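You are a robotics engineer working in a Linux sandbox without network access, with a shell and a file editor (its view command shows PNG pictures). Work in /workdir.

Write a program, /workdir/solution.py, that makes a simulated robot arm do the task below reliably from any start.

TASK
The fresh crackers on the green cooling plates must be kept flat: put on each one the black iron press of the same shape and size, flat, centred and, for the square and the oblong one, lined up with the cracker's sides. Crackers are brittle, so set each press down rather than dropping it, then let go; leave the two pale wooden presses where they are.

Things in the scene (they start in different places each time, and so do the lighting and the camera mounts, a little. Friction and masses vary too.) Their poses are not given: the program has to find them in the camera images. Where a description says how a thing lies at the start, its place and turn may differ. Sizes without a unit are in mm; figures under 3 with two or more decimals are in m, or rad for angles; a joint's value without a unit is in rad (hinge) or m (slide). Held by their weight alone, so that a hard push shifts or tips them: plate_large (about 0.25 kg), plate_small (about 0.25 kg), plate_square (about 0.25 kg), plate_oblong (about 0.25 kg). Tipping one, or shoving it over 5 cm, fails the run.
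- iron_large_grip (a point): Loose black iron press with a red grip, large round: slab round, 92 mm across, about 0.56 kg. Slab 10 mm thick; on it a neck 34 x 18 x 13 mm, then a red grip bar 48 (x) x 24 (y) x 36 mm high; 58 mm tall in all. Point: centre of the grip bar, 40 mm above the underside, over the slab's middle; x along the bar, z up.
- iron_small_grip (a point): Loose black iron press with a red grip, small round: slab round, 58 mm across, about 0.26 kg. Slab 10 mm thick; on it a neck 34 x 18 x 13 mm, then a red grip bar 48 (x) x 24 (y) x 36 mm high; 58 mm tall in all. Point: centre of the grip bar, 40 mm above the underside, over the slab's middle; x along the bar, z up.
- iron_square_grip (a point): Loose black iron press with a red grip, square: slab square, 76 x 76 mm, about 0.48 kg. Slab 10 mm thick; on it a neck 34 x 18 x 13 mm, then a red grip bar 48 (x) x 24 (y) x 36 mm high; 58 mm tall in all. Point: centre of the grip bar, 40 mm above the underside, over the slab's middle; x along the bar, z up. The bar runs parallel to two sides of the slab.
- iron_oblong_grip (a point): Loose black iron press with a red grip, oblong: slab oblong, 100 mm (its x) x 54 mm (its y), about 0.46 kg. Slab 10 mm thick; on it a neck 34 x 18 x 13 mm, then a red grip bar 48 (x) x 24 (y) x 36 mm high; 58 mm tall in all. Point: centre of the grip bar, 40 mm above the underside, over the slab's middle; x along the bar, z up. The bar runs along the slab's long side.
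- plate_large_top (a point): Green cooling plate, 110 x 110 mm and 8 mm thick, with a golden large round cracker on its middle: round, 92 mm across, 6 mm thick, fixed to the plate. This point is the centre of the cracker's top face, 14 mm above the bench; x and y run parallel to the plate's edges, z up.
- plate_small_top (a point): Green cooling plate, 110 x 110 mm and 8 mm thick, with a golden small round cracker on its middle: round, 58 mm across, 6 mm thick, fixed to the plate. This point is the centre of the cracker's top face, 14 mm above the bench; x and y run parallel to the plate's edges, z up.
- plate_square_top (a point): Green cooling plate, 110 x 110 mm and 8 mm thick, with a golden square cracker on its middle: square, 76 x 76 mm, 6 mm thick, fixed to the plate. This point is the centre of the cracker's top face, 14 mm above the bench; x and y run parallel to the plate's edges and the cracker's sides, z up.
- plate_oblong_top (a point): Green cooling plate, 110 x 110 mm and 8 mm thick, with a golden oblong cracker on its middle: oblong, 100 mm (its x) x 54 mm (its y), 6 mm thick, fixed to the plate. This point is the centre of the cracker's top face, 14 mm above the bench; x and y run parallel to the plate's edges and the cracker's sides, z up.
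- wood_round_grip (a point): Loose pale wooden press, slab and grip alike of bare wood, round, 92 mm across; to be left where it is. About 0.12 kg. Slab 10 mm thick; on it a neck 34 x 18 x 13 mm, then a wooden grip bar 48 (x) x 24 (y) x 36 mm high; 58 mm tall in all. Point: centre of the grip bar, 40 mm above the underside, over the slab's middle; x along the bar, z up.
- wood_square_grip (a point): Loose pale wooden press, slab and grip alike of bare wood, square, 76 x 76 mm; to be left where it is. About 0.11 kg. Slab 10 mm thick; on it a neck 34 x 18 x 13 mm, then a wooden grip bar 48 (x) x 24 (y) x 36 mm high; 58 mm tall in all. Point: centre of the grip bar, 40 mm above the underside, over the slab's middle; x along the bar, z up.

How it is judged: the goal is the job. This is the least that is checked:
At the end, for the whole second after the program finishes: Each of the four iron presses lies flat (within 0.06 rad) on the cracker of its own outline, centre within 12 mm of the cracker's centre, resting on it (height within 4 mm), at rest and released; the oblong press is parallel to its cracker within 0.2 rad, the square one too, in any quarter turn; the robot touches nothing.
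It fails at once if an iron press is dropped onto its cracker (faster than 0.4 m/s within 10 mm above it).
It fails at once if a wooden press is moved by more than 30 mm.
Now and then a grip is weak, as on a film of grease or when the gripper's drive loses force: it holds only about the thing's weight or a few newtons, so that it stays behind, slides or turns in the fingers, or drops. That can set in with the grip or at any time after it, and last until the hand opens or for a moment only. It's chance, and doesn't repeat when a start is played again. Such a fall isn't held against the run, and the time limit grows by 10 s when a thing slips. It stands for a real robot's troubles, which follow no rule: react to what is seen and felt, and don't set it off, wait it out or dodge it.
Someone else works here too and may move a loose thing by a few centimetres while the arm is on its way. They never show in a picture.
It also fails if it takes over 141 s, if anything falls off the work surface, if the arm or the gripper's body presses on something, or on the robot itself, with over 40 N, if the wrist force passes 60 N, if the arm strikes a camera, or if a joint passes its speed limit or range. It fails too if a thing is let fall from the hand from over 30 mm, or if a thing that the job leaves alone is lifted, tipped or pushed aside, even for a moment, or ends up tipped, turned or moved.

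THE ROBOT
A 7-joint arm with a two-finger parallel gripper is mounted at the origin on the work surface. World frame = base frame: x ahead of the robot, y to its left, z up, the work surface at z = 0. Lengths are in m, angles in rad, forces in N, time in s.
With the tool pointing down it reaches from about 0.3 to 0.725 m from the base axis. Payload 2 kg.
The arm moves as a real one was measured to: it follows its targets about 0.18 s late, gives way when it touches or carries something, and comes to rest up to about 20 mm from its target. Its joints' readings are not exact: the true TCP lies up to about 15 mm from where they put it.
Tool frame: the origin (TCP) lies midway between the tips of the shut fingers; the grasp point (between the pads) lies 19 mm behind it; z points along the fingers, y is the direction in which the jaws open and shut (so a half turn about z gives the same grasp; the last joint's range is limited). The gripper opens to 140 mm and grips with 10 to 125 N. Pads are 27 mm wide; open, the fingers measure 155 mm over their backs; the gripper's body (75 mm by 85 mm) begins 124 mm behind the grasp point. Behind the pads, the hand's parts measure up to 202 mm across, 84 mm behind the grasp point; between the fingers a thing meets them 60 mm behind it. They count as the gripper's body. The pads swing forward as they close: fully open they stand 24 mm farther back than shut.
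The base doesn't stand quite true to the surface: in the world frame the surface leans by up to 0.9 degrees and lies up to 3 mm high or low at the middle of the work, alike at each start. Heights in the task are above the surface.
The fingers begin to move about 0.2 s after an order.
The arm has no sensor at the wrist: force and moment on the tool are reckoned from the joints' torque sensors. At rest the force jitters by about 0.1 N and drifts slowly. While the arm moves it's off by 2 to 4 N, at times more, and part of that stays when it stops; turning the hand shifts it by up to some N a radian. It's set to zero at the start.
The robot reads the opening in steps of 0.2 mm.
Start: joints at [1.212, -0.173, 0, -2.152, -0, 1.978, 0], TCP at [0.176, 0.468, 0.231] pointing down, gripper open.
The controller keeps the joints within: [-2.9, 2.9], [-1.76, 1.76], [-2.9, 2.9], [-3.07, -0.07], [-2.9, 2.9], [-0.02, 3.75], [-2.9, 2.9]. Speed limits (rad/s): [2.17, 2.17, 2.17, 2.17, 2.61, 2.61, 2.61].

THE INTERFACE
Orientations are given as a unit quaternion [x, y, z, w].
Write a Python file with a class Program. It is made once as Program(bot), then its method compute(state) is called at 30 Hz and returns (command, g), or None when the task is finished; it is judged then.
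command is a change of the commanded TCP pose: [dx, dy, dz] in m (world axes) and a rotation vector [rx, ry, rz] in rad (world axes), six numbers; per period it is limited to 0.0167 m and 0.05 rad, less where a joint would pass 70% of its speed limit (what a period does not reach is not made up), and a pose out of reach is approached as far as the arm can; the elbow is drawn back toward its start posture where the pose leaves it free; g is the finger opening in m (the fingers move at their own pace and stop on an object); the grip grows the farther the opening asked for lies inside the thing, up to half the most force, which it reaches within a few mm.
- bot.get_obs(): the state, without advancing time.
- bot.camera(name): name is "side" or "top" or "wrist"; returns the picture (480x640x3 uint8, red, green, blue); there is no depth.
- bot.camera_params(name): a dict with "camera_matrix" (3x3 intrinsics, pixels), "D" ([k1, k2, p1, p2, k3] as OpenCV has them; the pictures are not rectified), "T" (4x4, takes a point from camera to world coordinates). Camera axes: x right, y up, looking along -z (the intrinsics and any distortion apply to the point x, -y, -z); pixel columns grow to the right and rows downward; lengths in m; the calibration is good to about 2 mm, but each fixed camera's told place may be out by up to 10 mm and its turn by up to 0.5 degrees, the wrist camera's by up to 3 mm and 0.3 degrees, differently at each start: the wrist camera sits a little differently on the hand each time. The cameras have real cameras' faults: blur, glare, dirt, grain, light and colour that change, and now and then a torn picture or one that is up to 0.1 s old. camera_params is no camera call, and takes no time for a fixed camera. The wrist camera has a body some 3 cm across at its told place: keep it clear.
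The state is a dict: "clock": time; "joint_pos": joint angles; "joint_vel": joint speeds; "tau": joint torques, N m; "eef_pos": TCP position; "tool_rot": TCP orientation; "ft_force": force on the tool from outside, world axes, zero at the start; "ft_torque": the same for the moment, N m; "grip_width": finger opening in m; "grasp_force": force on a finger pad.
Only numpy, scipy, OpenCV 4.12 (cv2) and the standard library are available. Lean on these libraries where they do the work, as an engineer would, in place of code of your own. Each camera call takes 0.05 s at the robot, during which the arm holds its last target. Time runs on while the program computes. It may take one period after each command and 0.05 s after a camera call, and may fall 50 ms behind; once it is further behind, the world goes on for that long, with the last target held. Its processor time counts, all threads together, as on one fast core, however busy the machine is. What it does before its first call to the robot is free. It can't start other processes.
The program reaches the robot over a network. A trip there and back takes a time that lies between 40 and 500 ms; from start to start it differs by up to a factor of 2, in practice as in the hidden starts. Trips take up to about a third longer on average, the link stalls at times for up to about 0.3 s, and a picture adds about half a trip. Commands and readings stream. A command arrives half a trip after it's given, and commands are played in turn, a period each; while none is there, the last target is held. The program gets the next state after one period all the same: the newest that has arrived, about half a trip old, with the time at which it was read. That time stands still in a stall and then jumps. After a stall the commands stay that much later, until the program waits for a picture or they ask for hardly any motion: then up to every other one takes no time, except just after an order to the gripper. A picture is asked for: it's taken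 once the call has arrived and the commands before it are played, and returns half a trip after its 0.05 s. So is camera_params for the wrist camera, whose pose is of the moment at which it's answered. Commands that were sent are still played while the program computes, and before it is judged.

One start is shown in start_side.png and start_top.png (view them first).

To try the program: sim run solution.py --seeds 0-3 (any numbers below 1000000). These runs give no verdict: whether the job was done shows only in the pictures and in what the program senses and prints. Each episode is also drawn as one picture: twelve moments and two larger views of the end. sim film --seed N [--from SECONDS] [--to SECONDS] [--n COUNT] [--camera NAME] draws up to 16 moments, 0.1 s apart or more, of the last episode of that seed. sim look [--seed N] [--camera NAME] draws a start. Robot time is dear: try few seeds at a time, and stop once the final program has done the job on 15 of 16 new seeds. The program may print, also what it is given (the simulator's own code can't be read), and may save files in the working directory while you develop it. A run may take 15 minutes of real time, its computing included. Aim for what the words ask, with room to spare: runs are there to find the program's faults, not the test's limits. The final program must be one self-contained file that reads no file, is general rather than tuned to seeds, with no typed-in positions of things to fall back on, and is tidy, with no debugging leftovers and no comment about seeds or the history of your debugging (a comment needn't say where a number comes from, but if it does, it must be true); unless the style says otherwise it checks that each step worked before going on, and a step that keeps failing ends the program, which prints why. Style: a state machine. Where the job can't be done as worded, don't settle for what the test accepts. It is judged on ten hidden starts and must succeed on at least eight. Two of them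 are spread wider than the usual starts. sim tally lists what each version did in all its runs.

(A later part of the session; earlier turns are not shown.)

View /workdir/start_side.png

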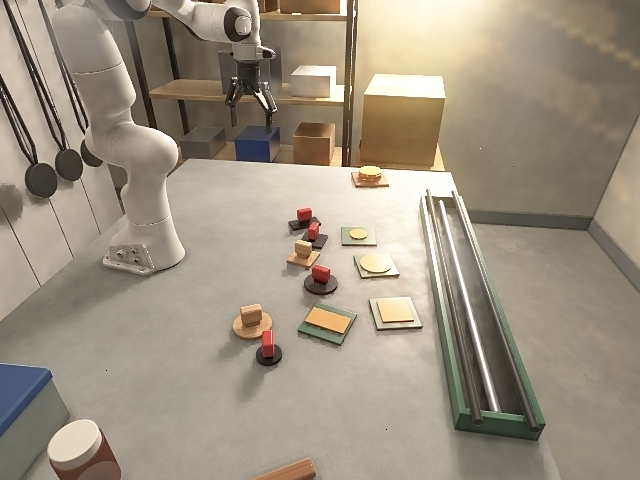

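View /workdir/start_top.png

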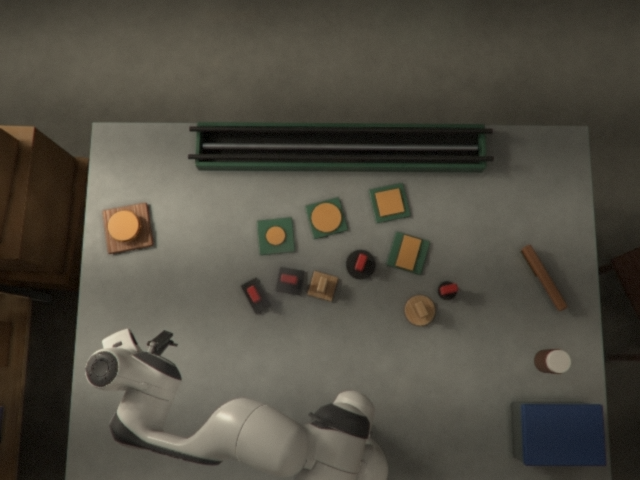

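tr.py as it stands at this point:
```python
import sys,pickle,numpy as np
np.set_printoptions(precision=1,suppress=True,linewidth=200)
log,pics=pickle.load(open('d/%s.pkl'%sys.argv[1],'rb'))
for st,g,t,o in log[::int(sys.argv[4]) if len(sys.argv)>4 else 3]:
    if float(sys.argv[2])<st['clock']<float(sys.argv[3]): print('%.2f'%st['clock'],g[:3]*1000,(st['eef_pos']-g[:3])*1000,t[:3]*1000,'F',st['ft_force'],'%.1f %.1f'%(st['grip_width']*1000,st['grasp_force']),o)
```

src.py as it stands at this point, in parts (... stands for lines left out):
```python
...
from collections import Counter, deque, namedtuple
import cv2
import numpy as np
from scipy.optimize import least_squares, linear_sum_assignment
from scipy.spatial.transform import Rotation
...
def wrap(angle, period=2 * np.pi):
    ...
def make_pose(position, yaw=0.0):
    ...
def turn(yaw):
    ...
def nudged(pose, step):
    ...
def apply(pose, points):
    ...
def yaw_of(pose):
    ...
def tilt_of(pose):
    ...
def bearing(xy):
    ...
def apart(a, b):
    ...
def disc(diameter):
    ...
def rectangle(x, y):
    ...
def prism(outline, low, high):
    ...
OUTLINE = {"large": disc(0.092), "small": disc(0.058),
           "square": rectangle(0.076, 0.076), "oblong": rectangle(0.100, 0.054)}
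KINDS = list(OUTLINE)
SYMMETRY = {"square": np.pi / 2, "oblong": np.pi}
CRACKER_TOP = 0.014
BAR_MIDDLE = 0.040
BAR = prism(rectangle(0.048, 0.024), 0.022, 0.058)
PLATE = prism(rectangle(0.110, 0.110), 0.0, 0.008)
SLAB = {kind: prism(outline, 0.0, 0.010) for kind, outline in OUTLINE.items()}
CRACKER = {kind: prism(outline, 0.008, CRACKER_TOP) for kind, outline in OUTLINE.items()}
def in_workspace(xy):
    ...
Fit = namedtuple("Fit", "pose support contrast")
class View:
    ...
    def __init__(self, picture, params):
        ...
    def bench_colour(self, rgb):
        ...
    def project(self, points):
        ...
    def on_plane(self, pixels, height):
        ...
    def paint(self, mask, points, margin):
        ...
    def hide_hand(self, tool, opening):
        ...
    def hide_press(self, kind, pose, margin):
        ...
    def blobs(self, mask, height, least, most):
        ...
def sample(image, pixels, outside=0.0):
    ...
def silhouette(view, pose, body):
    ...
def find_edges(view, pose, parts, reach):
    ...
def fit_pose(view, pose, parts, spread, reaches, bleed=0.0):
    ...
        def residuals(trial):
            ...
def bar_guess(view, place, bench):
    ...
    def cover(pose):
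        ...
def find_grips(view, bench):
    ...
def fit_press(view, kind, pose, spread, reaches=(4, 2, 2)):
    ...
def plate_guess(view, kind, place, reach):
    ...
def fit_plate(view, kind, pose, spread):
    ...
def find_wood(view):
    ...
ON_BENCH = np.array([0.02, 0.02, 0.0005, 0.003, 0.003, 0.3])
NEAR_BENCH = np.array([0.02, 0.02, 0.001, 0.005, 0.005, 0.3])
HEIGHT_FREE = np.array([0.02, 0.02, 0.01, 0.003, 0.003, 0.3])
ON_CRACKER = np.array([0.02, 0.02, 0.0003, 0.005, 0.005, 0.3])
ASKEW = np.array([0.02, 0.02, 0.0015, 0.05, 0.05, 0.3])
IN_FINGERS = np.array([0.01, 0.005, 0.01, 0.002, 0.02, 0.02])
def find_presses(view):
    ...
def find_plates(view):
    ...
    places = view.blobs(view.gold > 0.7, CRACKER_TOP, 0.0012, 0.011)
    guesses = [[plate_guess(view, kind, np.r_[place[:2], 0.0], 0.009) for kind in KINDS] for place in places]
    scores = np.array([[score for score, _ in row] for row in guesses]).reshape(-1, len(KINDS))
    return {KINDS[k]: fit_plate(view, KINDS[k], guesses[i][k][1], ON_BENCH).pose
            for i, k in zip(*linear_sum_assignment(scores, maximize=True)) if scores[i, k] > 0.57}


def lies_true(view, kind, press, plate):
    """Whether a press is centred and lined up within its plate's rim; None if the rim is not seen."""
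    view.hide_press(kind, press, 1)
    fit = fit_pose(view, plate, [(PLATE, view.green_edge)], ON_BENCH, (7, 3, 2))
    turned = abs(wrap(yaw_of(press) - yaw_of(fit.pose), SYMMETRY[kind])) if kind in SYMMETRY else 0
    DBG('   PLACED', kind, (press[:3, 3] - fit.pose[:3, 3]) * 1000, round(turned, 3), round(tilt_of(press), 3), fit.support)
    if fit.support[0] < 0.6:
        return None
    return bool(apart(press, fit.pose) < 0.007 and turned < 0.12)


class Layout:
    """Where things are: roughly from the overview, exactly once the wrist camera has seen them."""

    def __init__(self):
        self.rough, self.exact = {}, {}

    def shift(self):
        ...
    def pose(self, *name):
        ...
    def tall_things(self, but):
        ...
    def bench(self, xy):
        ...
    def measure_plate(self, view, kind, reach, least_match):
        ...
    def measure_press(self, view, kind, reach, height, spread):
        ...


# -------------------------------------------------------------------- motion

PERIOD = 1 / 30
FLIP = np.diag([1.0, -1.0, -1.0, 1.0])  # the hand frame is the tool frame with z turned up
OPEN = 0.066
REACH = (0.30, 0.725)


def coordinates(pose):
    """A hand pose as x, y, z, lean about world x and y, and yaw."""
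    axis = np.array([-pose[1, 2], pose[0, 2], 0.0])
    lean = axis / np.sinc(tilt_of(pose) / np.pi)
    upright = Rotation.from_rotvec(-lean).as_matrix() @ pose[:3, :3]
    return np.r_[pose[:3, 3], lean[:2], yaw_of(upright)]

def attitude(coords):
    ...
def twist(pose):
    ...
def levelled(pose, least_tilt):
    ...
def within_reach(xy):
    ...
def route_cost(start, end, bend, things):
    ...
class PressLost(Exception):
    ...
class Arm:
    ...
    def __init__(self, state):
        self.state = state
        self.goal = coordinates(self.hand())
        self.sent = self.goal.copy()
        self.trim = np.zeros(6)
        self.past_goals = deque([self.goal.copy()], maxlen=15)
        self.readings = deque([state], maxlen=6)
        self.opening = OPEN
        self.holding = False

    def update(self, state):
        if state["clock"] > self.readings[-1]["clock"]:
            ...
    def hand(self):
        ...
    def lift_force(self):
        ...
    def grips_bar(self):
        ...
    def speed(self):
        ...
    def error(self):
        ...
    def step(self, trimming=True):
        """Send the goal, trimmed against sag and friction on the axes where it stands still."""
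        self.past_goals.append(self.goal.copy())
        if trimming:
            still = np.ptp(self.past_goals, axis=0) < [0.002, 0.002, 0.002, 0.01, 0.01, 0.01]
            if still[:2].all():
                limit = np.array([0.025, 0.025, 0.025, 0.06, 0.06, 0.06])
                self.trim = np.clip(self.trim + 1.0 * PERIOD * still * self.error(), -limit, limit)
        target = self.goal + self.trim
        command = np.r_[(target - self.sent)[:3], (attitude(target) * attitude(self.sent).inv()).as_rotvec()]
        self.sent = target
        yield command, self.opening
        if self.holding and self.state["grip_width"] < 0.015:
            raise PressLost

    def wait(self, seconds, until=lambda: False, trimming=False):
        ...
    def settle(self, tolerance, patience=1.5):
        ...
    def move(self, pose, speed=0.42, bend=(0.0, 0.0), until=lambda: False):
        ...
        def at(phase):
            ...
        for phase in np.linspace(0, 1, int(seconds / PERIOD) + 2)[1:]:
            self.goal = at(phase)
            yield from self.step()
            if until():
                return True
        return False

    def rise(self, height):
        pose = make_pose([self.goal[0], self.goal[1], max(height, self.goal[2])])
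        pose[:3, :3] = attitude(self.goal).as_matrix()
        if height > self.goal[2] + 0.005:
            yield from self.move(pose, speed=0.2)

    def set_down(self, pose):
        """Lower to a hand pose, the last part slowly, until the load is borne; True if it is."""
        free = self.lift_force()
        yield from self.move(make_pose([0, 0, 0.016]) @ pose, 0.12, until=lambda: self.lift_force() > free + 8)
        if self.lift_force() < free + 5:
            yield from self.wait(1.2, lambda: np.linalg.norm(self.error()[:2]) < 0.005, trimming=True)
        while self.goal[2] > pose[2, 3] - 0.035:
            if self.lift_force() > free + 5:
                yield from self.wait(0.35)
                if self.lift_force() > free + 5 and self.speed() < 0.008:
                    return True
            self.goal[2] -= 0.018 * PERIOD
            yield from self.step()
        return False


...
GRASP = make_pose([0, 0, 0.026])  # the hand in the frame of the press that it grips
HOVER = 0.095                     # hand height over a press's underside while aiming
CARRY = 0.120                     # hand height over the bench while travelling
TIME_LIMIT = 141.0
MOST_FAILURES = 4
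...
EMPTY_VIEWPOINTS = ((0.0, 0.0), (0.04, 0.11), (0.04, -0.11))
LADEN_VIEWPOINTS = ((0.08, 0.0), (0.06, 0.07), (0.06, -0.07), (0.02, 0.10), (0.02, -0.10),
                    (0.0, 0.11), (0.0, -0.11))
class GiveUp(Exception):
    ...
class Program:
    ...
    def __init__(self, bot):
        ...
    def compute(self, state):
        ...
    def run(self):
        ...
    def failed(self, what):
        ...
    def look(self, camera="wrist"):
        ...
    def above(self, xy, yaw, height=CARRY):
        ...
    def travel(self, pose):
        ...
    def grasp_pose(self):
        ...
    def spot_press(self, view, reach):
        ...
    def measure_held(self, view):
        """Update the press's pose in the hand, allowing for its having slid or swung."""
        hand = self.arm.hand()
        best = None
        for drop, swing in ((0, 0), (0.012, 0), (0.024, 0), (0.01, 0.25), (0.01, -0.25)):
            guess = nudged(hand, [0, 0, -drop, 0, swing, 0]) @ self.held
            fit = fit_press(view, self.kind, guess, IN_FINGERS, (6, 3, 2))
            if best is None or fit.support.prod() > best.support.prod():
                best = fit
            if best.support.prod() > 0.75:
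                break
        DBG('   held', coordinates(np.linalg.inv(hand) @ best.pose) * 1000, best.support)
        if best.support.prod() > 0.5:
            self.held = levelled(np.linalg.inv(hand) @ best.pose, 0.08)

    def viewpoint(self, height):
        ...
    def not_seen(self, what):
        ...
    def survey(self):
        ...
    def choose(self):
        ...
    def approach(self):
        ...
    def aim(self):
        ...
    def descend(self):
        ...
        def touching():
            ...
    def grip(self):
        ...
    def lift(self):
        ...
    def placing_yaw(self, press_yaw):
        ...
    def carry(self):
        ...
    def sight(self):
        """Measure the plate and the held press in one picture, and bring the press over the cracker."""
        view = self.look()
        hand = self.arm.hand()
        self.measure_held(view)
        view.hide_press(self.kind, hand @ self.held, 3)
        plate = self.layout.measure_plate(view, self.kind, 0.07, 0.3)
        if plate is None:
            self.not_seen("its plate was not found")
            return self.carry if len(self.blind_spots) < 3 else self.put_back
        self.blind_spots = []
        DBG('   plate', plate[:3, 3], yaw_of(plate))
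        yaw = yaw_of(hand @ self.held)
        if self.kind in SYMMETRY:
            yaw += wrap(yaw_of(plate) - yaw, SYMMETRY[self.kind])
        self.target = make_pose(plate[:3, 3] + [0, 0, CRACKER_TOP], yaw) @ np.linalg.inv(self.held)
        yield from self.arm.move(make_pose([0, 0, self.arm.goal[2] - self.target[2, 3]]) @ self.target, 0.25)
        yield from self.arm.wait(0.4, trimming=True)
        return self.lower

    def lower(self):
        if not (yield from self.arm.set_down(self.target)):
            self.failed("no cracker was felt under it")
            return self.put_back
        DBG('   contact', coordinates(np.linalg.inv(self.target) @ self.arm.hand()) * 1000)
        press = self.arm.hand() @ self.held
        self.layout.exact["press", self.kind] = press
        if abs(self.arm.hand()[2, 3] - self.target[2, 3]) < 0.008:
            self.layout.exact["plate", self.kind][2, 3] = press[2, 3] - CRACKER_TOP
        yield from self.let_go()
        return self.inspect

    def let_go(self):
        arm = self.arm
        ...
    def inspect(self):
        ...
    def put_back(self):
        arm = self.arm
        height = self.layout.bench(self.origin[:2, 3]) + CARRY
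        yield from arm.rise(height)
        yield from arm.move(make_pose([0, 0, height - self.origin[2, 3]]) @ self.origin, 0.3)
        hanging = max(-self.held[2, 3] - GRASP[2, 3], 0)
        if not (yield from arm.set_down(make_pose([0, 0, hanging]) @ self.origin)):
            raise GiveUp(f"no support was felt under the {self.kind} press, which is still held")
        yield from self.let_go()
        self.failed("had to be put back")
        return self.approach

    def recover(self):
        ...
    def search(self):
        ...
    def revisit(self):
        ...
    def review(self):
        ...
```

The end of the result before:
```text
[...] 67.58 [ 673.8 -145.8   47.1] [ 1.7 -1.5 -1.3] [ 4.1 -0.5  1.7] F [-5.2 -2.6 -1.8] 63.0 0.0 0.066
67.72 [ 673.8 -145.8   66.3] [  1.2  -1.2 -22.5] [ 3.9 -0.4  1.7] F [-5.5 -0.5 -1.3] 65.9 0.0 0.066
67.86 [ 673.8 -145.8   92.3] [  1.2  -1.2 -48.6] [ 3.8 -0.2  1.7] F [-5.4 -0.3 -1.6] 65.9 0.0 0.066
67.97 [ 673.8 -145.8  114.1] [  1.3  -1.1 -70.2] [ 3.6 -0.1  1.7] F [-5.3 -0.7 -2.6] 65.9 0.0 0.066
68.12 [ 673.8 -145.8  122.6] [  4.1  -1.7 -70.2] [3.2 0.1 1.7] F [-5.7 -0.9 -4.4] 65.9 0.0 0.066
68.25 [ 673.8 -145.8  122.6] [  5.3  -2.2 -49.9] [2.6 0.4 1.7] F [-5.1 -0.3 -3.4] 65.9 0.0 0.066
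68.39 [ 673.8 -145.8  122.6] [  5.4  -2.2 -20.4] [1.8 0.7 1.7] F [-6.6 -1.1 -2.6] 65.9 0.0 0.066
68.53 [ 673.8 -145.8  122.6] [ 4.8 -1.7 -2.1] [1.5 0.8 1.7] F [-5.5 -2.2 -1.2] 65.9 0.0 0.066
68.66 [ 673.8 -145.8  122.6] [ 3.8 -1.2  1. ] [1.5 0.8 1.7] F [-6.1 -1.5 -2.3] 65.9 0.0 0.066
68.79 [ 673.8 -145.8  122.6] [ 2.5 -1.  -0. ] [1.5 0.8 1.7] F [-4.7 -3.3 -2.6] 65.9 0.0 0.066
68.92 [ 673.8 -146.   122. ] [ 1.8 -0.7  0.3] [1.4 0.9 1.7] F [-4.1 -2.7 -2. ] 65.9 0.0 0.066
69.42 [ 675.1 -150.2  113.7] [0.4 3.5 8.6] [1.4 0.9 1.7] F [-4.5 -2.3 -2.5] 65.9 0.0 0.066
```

```bash
cd /workdir; cat > ed.py <<'E'
s=open('src.py').read()
def rep(a,b):
    global s
    assert a in s,a
    s=s.replace(a,b)
def between(a,b,new):
    global s
    i=s.index(a); j=s.index(b,i); s=s[:i]+new+s[j:]
def save():
    open('src.py','w').write(s); open('dev.py','w').write(s+open('tail.py').read())
E
python3 - <<'E'
from ed import *
between("            still = np.ptp","        target = self.goal + self.trim",'''            travel = np.ptp(self.past_goals, axis=0)
            still = travel < [0.002, 0.002, 0.002, 0.01, 0.01, 0.01]
            if still[:2].all() and travel[2] < 0.02:
                self.trim = np.clip(self.trim + TRIM_RATE * PERIOD * still * self.error(), -MOST_TRIM, MOST_TRIM)
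''')
rep("REACH = (0.30, 0.725)\n","REACH = (0.30, 0.725)\nTRIM_RATE = 1.2\nMOST_TRIM = np.array([0.025, 0.025, 0.025, 0.06, 0.06, 0.06])\n")
between("    def rise(","        while self.goal[2] > pose",'''    def rise(self, height, until=lambda: False):
        pose = make_pose([self.goal[0], self.goal[1], height])
        pose[:3, :3] = attitude(self.goal).as_matrix()
        if height > self.goal[2] + 0.005:
            yield from self.move(pose, 0.2, until=until)

    def sink(self, pose):
        """Lower the load to just above a hand pose; False if it touches something on the way."""
        self.free_force = self.lift_force()

        def touching():
            return self.lift_force() > self.free_force + 7

        return not ((yield from self.move(make_pose([0, 0, 0.018]) @ pose, 0.12, until=touching))
                    or (yield from self.wait(0.3, touching, trimming=True)))

    def set_down(self, pose):
        """Go on slowly toward a hand pose and past it until the load is borne; True if it is."""
        free = self.free_force
''')
rep("        self.holding = False\n\n    def update","        self.holding = False\n        self.free_force = 0.0  # the upward force read while the load hangs free\n\n    def update")
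rep('''def lies_true(''','''def plate_under(view, kind, press, plate):
    """Pose of a plate from the green rim that shows around a press, or None."""
    view.hide_press(kind, press, 1)
    fit = fit_pose(view, plate, [(PLATE, view.green_edge)], ON_BENCH, (7, 3, 2), 0.4)
    DBG('   under', (fit.pose - plate)[:3, 3] * 1000, fit.support)
    return fit.pose if fit.support[0] > 0.6 else None


def lies_true(''')
between("    view.hide_press(kind, press, 1)\n    fit = fit_pose(view, plate, [(PLATE, view.green_edge)], ON_BENCH, (7, 3, 2))\n","class Layout",'''    plate = plate_under(view, kind, press, plate)
    if plate is None:
        return None
    turned = abs(wrap(yaw_of(press) - yaw_of(plate), SYMMETRY[kind])) if kind in SYMMETRY else 0
    DBG('   PLACED', kind, (press[:3, 3] - plate[:3, 3]) * 1000, round(turned, 3), round(tilt_of(press), 3), 'top' if view.camera[2, 3] > 1 else '')
    return bool(apart(press, plate) < 0.007 and turned < 0.12)


''')
rep('''        yield from self.arm.wait(0.4, trimming=True)
        return self.lower
''','''        yield from self.arm.wait(0.4, trimming=True)
        return self.align

    def align(self):
        """Stop just above the cracker and take out what is left of the offset."""
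        arm = self.arm
        if not (yield from arm.sink(self.target)):
            return self.lower
        yield from arm.settle(0.004, patience=0.4)
        view = self.look()
        plate = plate_under(view, self.kind, arm.hand() @ self.held, self.layout.pose("plate", self.kind))
        if plate is not None:
            self.layout.exact["plate", self.kind][:2, 3] = plate[:2, 3]
            self.target[:2, 3] += plate[:2, 3] - (self.target @ self.held)[:2, 3]
            yield from arm.move(make_pose([0, 0, arm.goal[2] - self.target[2, 3]]) @ self.target)
        return self.lower
''')
rep('''        if not (yield from arm.set_down(make_pose([0, 0, hanging]) @ self.origin)):''','''        place = make_pose([0, 0, hanging]) @ self.origin
        yield from arm.sink(place)
        if not (yield from arm.set_down(place)):''')
rep('''        hanging = max''','''        yield from arm.wait(0.4)
        hanging = max''')
rep("    def rise(self, height, until=lambda: False):","    def rise(self, height):"); rep("self.move(pose, 0.2, until=until)","self.move(pose, 0.2)")
rep("fit.support.prod() > best.support.prod()","fit.support.mean() > best.support.mean()")
rep("best.support.prod() > 0.75","best.support.mean() > 0.85"); rep("best.support.prod() > 0.5","best.support.mean() > 0.62")
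save()
E
sim run dev.py --seeds 20-25
```

```text
seed 20: ran (81.34 s, 1.39 s of it while the program computed)
  peaks (forces smoothed over 0.04 s; joint_speed as a share of its limit): {'wrist_N': 9.99, 'joint_speed': 0.52}; upsets: ['iron_large was moved 26 mm at 20.8 s']
  printed:
    All four presses lie on their crackers.
    d/r183670
       PLACED square [ 2.8  0.2 14. ] 0.005 0.010 
       PLACED small [ 0.8 -0.7 13.5] 0 0.007 
       PLACED oblong [ 2.   4.  13.9] 0.035 0.005 
       PLACED large [-0.1 -0.2 13.7] 0 0.004 
       PLACED large [ 1.1 -0.8 14. ] 0 0.004 top
       PLACED small [-0.9 -0.3 14.1] 0 0.001 top
       PLACED square [ 3.6 -2.  14. ] 0.011 0.001 top
       PLACED oblong [ 3.5  0.7 14. ] 0.039 0.003 top
seed 21: ran (84.31 s, 1.81 s of it while the program computed)
  peaks (forces smoothed over 0.04 s; joint_speed as a share of its limit): {'wrist_N': 13.43, 'joint_speed': 0.56}
  printed:
    All four presses lie on their crackers.
    d/r183676
       PLACED oblong [-0.3 -0.4 14.1] 0.019 0.011 
       PLACED square [-0.9 -0.6 14.3] 0.016 0.007 
       PLACED small [-0.9 -1.4 13.6] 0 0.007 
       PLACED large [ 2.9 -2.2 14.1] 0 0.005 
       PLACED large [ 3.5 -2.9 14. ] 0 0.002 top
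       PLACED small [-3.2 -1.3 14.1] 0 0.003 top
       PLACED square [-0.5  1.  14.1] 0.023 0.003 top
       PLACED oblong [ 0.8 -2.6 14. ] 0.094 0.001 top
seed 22: ran (81.69 s, 1.73 s of it while the program computed)
  peaks (forces smoothed over 0.04 s; joint_speed as a share of its limit): {'wrist_N': 13.54, 'joint_speed': 0.64}
  printed:
    All four presses lie on their crackers.
    d/r183665
       PLACED oblong [ 2.   0.6 13.9] 0.023 0.009 
       PLACED large [-2.2  2.4 13.8] 0 0.008 
       PLACED small [ 0.9  1.2 13.5] 0 0.006 
       PLACED square [-1.6 -0.9 14.2] 0.062 0.004 
       PLACED large [-2.1  0.5 14. ] 0 0.001 top
       PLACED small [ 0.3 -1.1 14.1] 0 0.001 top
       PLACED square [ 0.6 -1.5 14.1] 0.023 0.002 top
       PLACED oblong [ 3.3 -1.4 14. ] 0.036 0.002 top
seed 23: ran (81.76 s, 1.62 s of it while the program computed)
  peaks (forces smoothed over 0.04 s; joint_speed as a share of its limit): {'wrist_N': 8.51, 'joint_speed': 0.64}; upsets: ['iron_large was moved 27 mm at 2.0 s']
  printed:
    All four presses lie on their crackers.
    d/r183639
       PLACED square [-2.8 -0.2 13.7] 0.016 0.005 
       PLACED large [ 2.5 -0.2 13.8] 0 0.006 
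       PLACED small [-1.3  0.7 13.5] 0 0.009 
       PLACED oblong [-2.7  1.  13.8] 0.024 0.008 
       PLACED large [ 2.8 -1.9 14. ] 0 0.004 top
       PLACED small [-3.5  0.3 14.1] 0 0.001 top
       PLACED square [-2.8 -0.3 14.1] 0.022 0.003 top
       PLACED oblong [-3.8 -2.  14. ] 0.028 0.001 top
seed 24: ran (96.77 s, 1.88 s of it while the program computed)
  peaks (forces smoothed over 0.04 s; joint_speed as a share of its limit): {'wrist_N': 12.7, 'joint_speed': 0.53}; upsets: ['iron_large was moved 35 mm at 10.7 s']
  printed:
    50.9 large press: slipped from the fingers
    All four presses lie on their crackers.
    d/r184684
       PLACED oblong [ 0.9 -2.4 13.9] 0.014 0.011 
       PLACED small [ 1.6 -1.2 13.6] 0 0.003 
       PLACED large [-1.  -0.6 13.8] 0 0.005 
       PLACED square [-1.  -2.8 13.8] 0.006 0.006 
       PLACED large [-0.3 -1.9 14. ] 0 0.003 top
       PLACED small [ 2.5 -3.1 14.1] 0 0.001 top
       PLACED square [ 0.4 -3.2 14.1] 0.006 0.004 top
       PLACED oblong [ 0.4 -5.7 14. ] 0.005 0.000 top
seed 25: ran (76.52 s, 1.36 s of it while the program computed)
  peaks (forces smoothed over 0.04 s; joint_speed as a share of its limit): {'wrist_N': 11.43, 'joint_speed': 0.52}
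  printed:
    All four presses lie on their crackers.
    d/r184471
       PLACED oblong [ 0.6  2.5 14.1] 0.007 0.006 
       PLACED small [-1.2 -1.  13.6] 0 0.008 
       PLACED large [ 3.3  0.8 13.9] 0 0.004 
       PLACED square [-0.2 -0.4 14.3] 0.008 0.005 
       PLACED large [ 2.8 -0.7 14. ] 0 0.001 top
       PLACED small [-0.4  0.9 14.1] 0 0.002 top
       PLACED square [-0.3 -2.4 14.1] 0.008 0.003 top
       PLACED oblong [ 0.6  2.7 14. ] 0.008 0.002 top
seed 20 drawn, picture: /workdir/pics/film_16_20.png
seed 21 drawn, picture: /workdir/pics/film_16_21.png
seed 22 drawn, picture: /workdir/pics/film_16_22.png
seed 23 drawn, picture: /workdir/pics/film_16_23.png
seed 24 drawn, picture: /workdir/pics/film_16_24.png
seed 25 drawn, picture: /workdir/pics/film_16_25.png
6 run
```

```bash
cd /workdir; grep -B14 -A26 FAILED d/r184684.txt; python3 tr.py r184684 48 51.5; grep -h contact d/r1836*.txt d/r184*.txt; sim film --seed 24 --from 48.5 --to 58 --n 12
```

View /workdir/pics/film_16_24.png

```text
41.400 choose small err [-6.7  2.8 -4.5 12.2 22.8  3.1] F -1.900 0.066 0.000
41.500 approach large err [-6.7  2.8 -4.5 12.2 22.8  3.1] F -2.000 0.066 0.000
43.900 aim large err [ -5.4   2.9  -1.2  15.2 -10.6 -21.3] F -0.200 0.066 0.000
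   pic 13
   scores [[0.64, -0.23, -0.2, -0.1]]
   press [ 0.4546  0.1287 -0.0005] 2.224 0.004 [0.9636 0.7818] -0.001
45.500 descend large err [ -4.8   5.  -21.5  21.5  -7.7 -18.6] F -0.700 0.066 0.000
   pic 14
   scores [[0.75, -0.27, -0.21, -0.13]]
   press [ 0.4549  0.1304 -0.0012] 2.295 0.007 [0.7833 0.9688] -0.001
   grasp off [-1.6  2.1 -1.9  0.5  1.7 68.7]
48.500 grip large err [ 0.2  0.6 -1.3  1.7  0.6 -1.9] F -0.800 0.066 0.000
49.200 lift large err [-2.  -0.3 -2.1 -1.1  7.  -0.4] F 7.100 0.022 63.500
50.300 recover large err [-3.1  0.5 51.   2.3  3.4  1.2] F -3.600 0.015 0.000
FAILED slipped from the fingers
50.900 search large err [-4.6  0.1  2.9 -0.3 20.5  0.6] F -2.300 0.054 0.000
   pic 15
   scores [[-0.12, -0.14, 0.79, -0.3], [0.83, -0.24, -0.08, -0.14], [-0.3, 0.91, -0.23, -0.17]]
   press [0.4557 0.1191 0.0071] 2.189 0.070 [0.9667 0.8833] 0.006
53.400 approach large err [ 0.5 -0.6  3.6 -4.2 19.5 39. ] F -0.300 0.066 0.000
55.500 aim large err [ -2.1  -0.9   4.8   7.3 -20.4  -9.5] F -0.200 0.066 0.000
   pic 16
   scores [[0.82, -0.3, -0.13, -0.15]]
   press [0.4519 0.1259 0.0042] 2.213 0.049 [0.9167 0.9153] 0.006
56.100 descend large err [ -5.9   5.1 -17.9   6.3 -17.   18.3] F -0.800 0.066 0.000
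   pic 17
   scores [[0.69, -0.16, -0.15, -0.12]]
   press [0.452  0.1274 0.0036] 2.233 0.068 [0.7667 0.9032] 0.006
   grasp off [-2.5  1.4 -2.5  4.3 -0.1 26.4]
58.200 grip large err [ 0.4  0.9 -1.9  2.4 -3.5  6.2] F 0.800 0.066 0.000
59.100 lift large err [-1.6 -0.1 -2.7 -0.   2.6  6.8] F 1.100 0.022 63.400
   pic 18
   held [  0.2  -3.7 -34.6  -0.4 -25.3  -8.9] [0.9048 1.    ]
60.700 carry large err [ 0.4  0.9 12.   1.4  2.3  7. ] F -6.000 0.022 62.900
63.600 sight large err [ 1.4 -2.3  2.6  4.1  1.2  7.2] F -8.300 0.022 62.900
   pic 19
   held [  0.4  -4.1 -36.1  -0.9 -28.1 -26.8] [0.8571 0.9394]
   plate [0.684  0.1279 0.005 ] 0.328
65.000 align large err [  3.2 -13.3   3.5 -20.5  -0.7 -33.3] F -6.600 0.022 62.900
   pic 20
   under [-1.1  1.3 -0.1] [0.9744]
48.08 [454.5 128.8  25.5] [-0.1 -0.8  2.4] [ 2.2  2.6 -0.6] F [ 2.7  1.  -1.2] 65.9 0.0 0.066
48.60 [454.5 128.8  25.5] [-0.2 -0.6  1.2] [ 2.2  2.6 -0.6] F [2.1 0.5 0. ] 65.9 0.0 0.0
48.69 [454.5 128.8  25.5] [-0.2 -0.6  1.3] [ 2.2  2.6 -0.6] F [ 2.2  0.5 -0. ] 65.9 0.0 0.0
48.81 [454.5 128.8  25.5] [-0.2 -0.6  1.2] [ 2.2  2.6 -0.6] F [ 2.1  0.6 -0.2] 65.9 0.0 0.0
48.90 [454.5 128.8  25.5] [-0.2 -0.6  1.3] [ 2.2  2.6 -0.6] F [ 2.2  0.4 -0.2] 65.9 0.0 0.0
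49.00 [454.5 128.8  25.5] [-0.2 -0.6  1.3] [ 2.2  2.6 -0.6] F [ 2.1  0.2 -0.4] 49.8 0.0 0.0
49.11 [454.5 128.8  25.5] [1.7 0.4 1.8] [ 2.2  2.6 -0.6] F [-8.7 -7.  27.2] 23.2 25.0 0.0
49.17 [454.5 128.8  25.5] [2.  0.3 2.1] [ 2.2  2.6 -0.6] F [-4.9 -1.5 17.8] 22.1 66.1 0.0
49.23 [454.5 128.8  25.5] [2.  0.3 2.1] [ 2.2  2.6 -0.6] F [1.1 0.6 2.9] 22.0 63.5 0.0
49.23 [454.5 128.8  25.5] [2.  0.3 2.1] [ 2.2  2.6 -0.6] F [1.1 0.6 2.9] 22.0 63.5 0.0
49.50 [454.5 128.8  29.7] [ 2.2  0.5 -2.1] [ 1.9  2.6 -0.7] F [ 2.6  1.1 -1.2] 23.5 14.5 0.0
49.60 [454.5 128.8  41.6] [  2.2   0.5 -14. ] [ 1.6  2.5 -0.7] F [ 2.5  1.2 -1.4] 23.5 14.4 0.0
49.71 [454.5 128.8  59. ] [  2.2   0.5 -31.4] [ 1.6  2.5 -0.7] F [ 2.5  1.  -1.2] 23.5 14.4 0.0
49.78 [454.5 128.8  78.7] [  2.2   0.5 -51.2] [ 1.6  2.5 -0.7] F [ 2.6  0.9 -1.2] 23.5 14.4 0.0
49.90 [454.5 128.8  97.3] [  2.2   0.5 -69.8] [ 1.6  2.5 -0.7] F [ 2.5  1.1 -1. ] 23.5 14.4 0.0
49.99 [454.5 128.8 111.3] [  2.4   0.5 -83. ] [ 1.6  2.5 -0.7] F [ 1.7  0.7 -3. ] 23.5 14.3 0.0
50.09 [454.5 128.8 118.2] [  2.5   0.3 -84.4] [ 1.6  2.5 -0.7] F [ 4.   0.9 -3.6] 23.5 12.3 0.0
50.19 [454.5 128.8 118.7] [  2.3  -0.2 -71.1] [ 1.6  2.5 -0.7] F [ 3.6  2.6 -3.9] 23.5 10.1 0.0
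50.29 [454.5 128.8 118.7] [  3.1  -0.5 -51. ] [ 1.6  2.5 -0.7] F [ 2.2  0.1 -1.8] 14.5 0.0 0.066
50.39 [454.5 128.8 118.7] [  4.9  -0.1 -29.2] [ 1.6  2.5 -0.7] F [ 3.6  1.4 -0.6] 0.0 0.0 0.066
50.50 [454.5 128.8 118.7] [  5.5   0.1 -11.4] [ 1.6  2.5 -0.7] F [2.7 0.9 0.1] 0.0 0.0 0.066
50.60 [454.5 128.8 118.7] [ 5.2  0.1 -3.8] [ 1.6  2.5 -0.7] F [ 0.4  2.6 -0.1] 0.0 0.0 0.066
50.70 [454.5 128.8 118.7] [ 4.9  0.1 -2.8] [ 1.6  2.5 -0.7] F [ 1.4  1.8 -2.9] 2.4 0.0 0.066
50.76 [454.5 128.8 118.7] [ 4.7  0.  -2.8] [ 1.6  2.5 -0.7] F [ 1.5  2.3 -2.2] 16.1 0.0 0.066
50.91 [454.6 128.8 118.8] [ 4.5 -0.2 -3. ] [ 1.5  2.5 -0.6] F [ 1.6  3.  -2.5] 53.6 0.0 0.066
50.99 [455.7 129.1 120.3] [ 3.4 -0.5 -4.5] [ 1.   2.6 -0.1] F [ 1.2  3.  -2.5] 65.9 0.0 0.066
51.09 [458.2 129.7 123.6] [ 0.9 -1.1 -7.8] [ 0.9  2.6 -0.1] F [ 1.3  3.  -2.5] 65.9 0.0 0.066
51.17 [461.9 130.7 128.5] [ -2.8  -2.  -12.6] [ 0.9  2.6 -0.1] F [ 1.7  2.9 -2.5] 65.9 0.0 0.066
51.30 [466.7 131.9 134.7] [ -8.2  -3.1 -19. ] [ 0.9  2.6 -0.1] F [ 2.2  2.8 -2.4] 65.9 0.0 0.066
51.41 [472.3 133.4 142.1] [-14.7  -3.6 -26.3] [ 0.9  2.6 -0.1] F [ 1.4  3.2 -1.4] 65.9 0.0 0.066
51.49 [478.4 135.  150.2] [-20.5  -4.1 -32.8] [ 0.9  2.6 -0.1] F [ 3.2  0.4 -2.4] 65.9 0.0 0.066
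   contact [-3.4 -1.1 -4.8 -0.6 -1.  -0.4]
   contact [ 0.9  0.3 -4.3  0.8 -2.   0.4]
   contact [-1.6  0.2 -7.3 -0.5 -0.6  0.4]
   contact [-2.1  0.6 -5.  -1.2 -0.3  0.2]
   contact [ 1.1 -0.  -3.2 -0.6 -1.2 -1.5]
   contact [-0.9  1.2 -5.1 -2.5 -3.2  6.2]
   contact [-0.2  0.4 -5.  -0.8 -2.6  1. ]
   contact [-0.4  0.8 -1.2 -6.4  0.1  1.1]
   contact [ 2.5  0.8 -3.1  1.4 -4.1  3.4]
   contact [ 0.1  0.2 -0.7 -0.9 -2.7 -1.2]
   contact [ 2.  -0.3  7.8 -2.8 -8.7 -5. ]
   contact [-0.1 -0.4 -3.6 -0.2 -5.  -3.7]
   contact [-0.1  0.1  0.  -1.3 -6.6 -0.8]
   contact [-0.2  0.5  0.6 -4.2 -0.2 -1. ]
   contact [-0.5 -1.1 -1.1 -2.2 -1.3 -1.5]
   contact [ 1.3  1.  -1.4  2.3 -5.9 -2. ]
   contact [ 0.1 -0.   7.8  0.1 -4.3 -0.7]
   contact [-1.2 -1.8 -1.5  3.1 -6.5  0.4]
   contact [ 2.1 -1.   3.  -4.  -4.6 -0.9]
   contact [-0.2 -0.5  1.4 -7.4  1.8 -0.7]
   contact [ 1.5 -0.7 -5.9 -2.9 -5.9 -1.4]
   contact [ 1.3 -1.7  0.  -6.4 -2.1 -2.3]
   contact [-1.  -0.8 -3.3  0.5 -3.2 -2.3]
   contact [-0.4 -1.9 -3.4 -0.4 -5.7 -2.9]
picture: /workdir/pics/part_0_24.png
```

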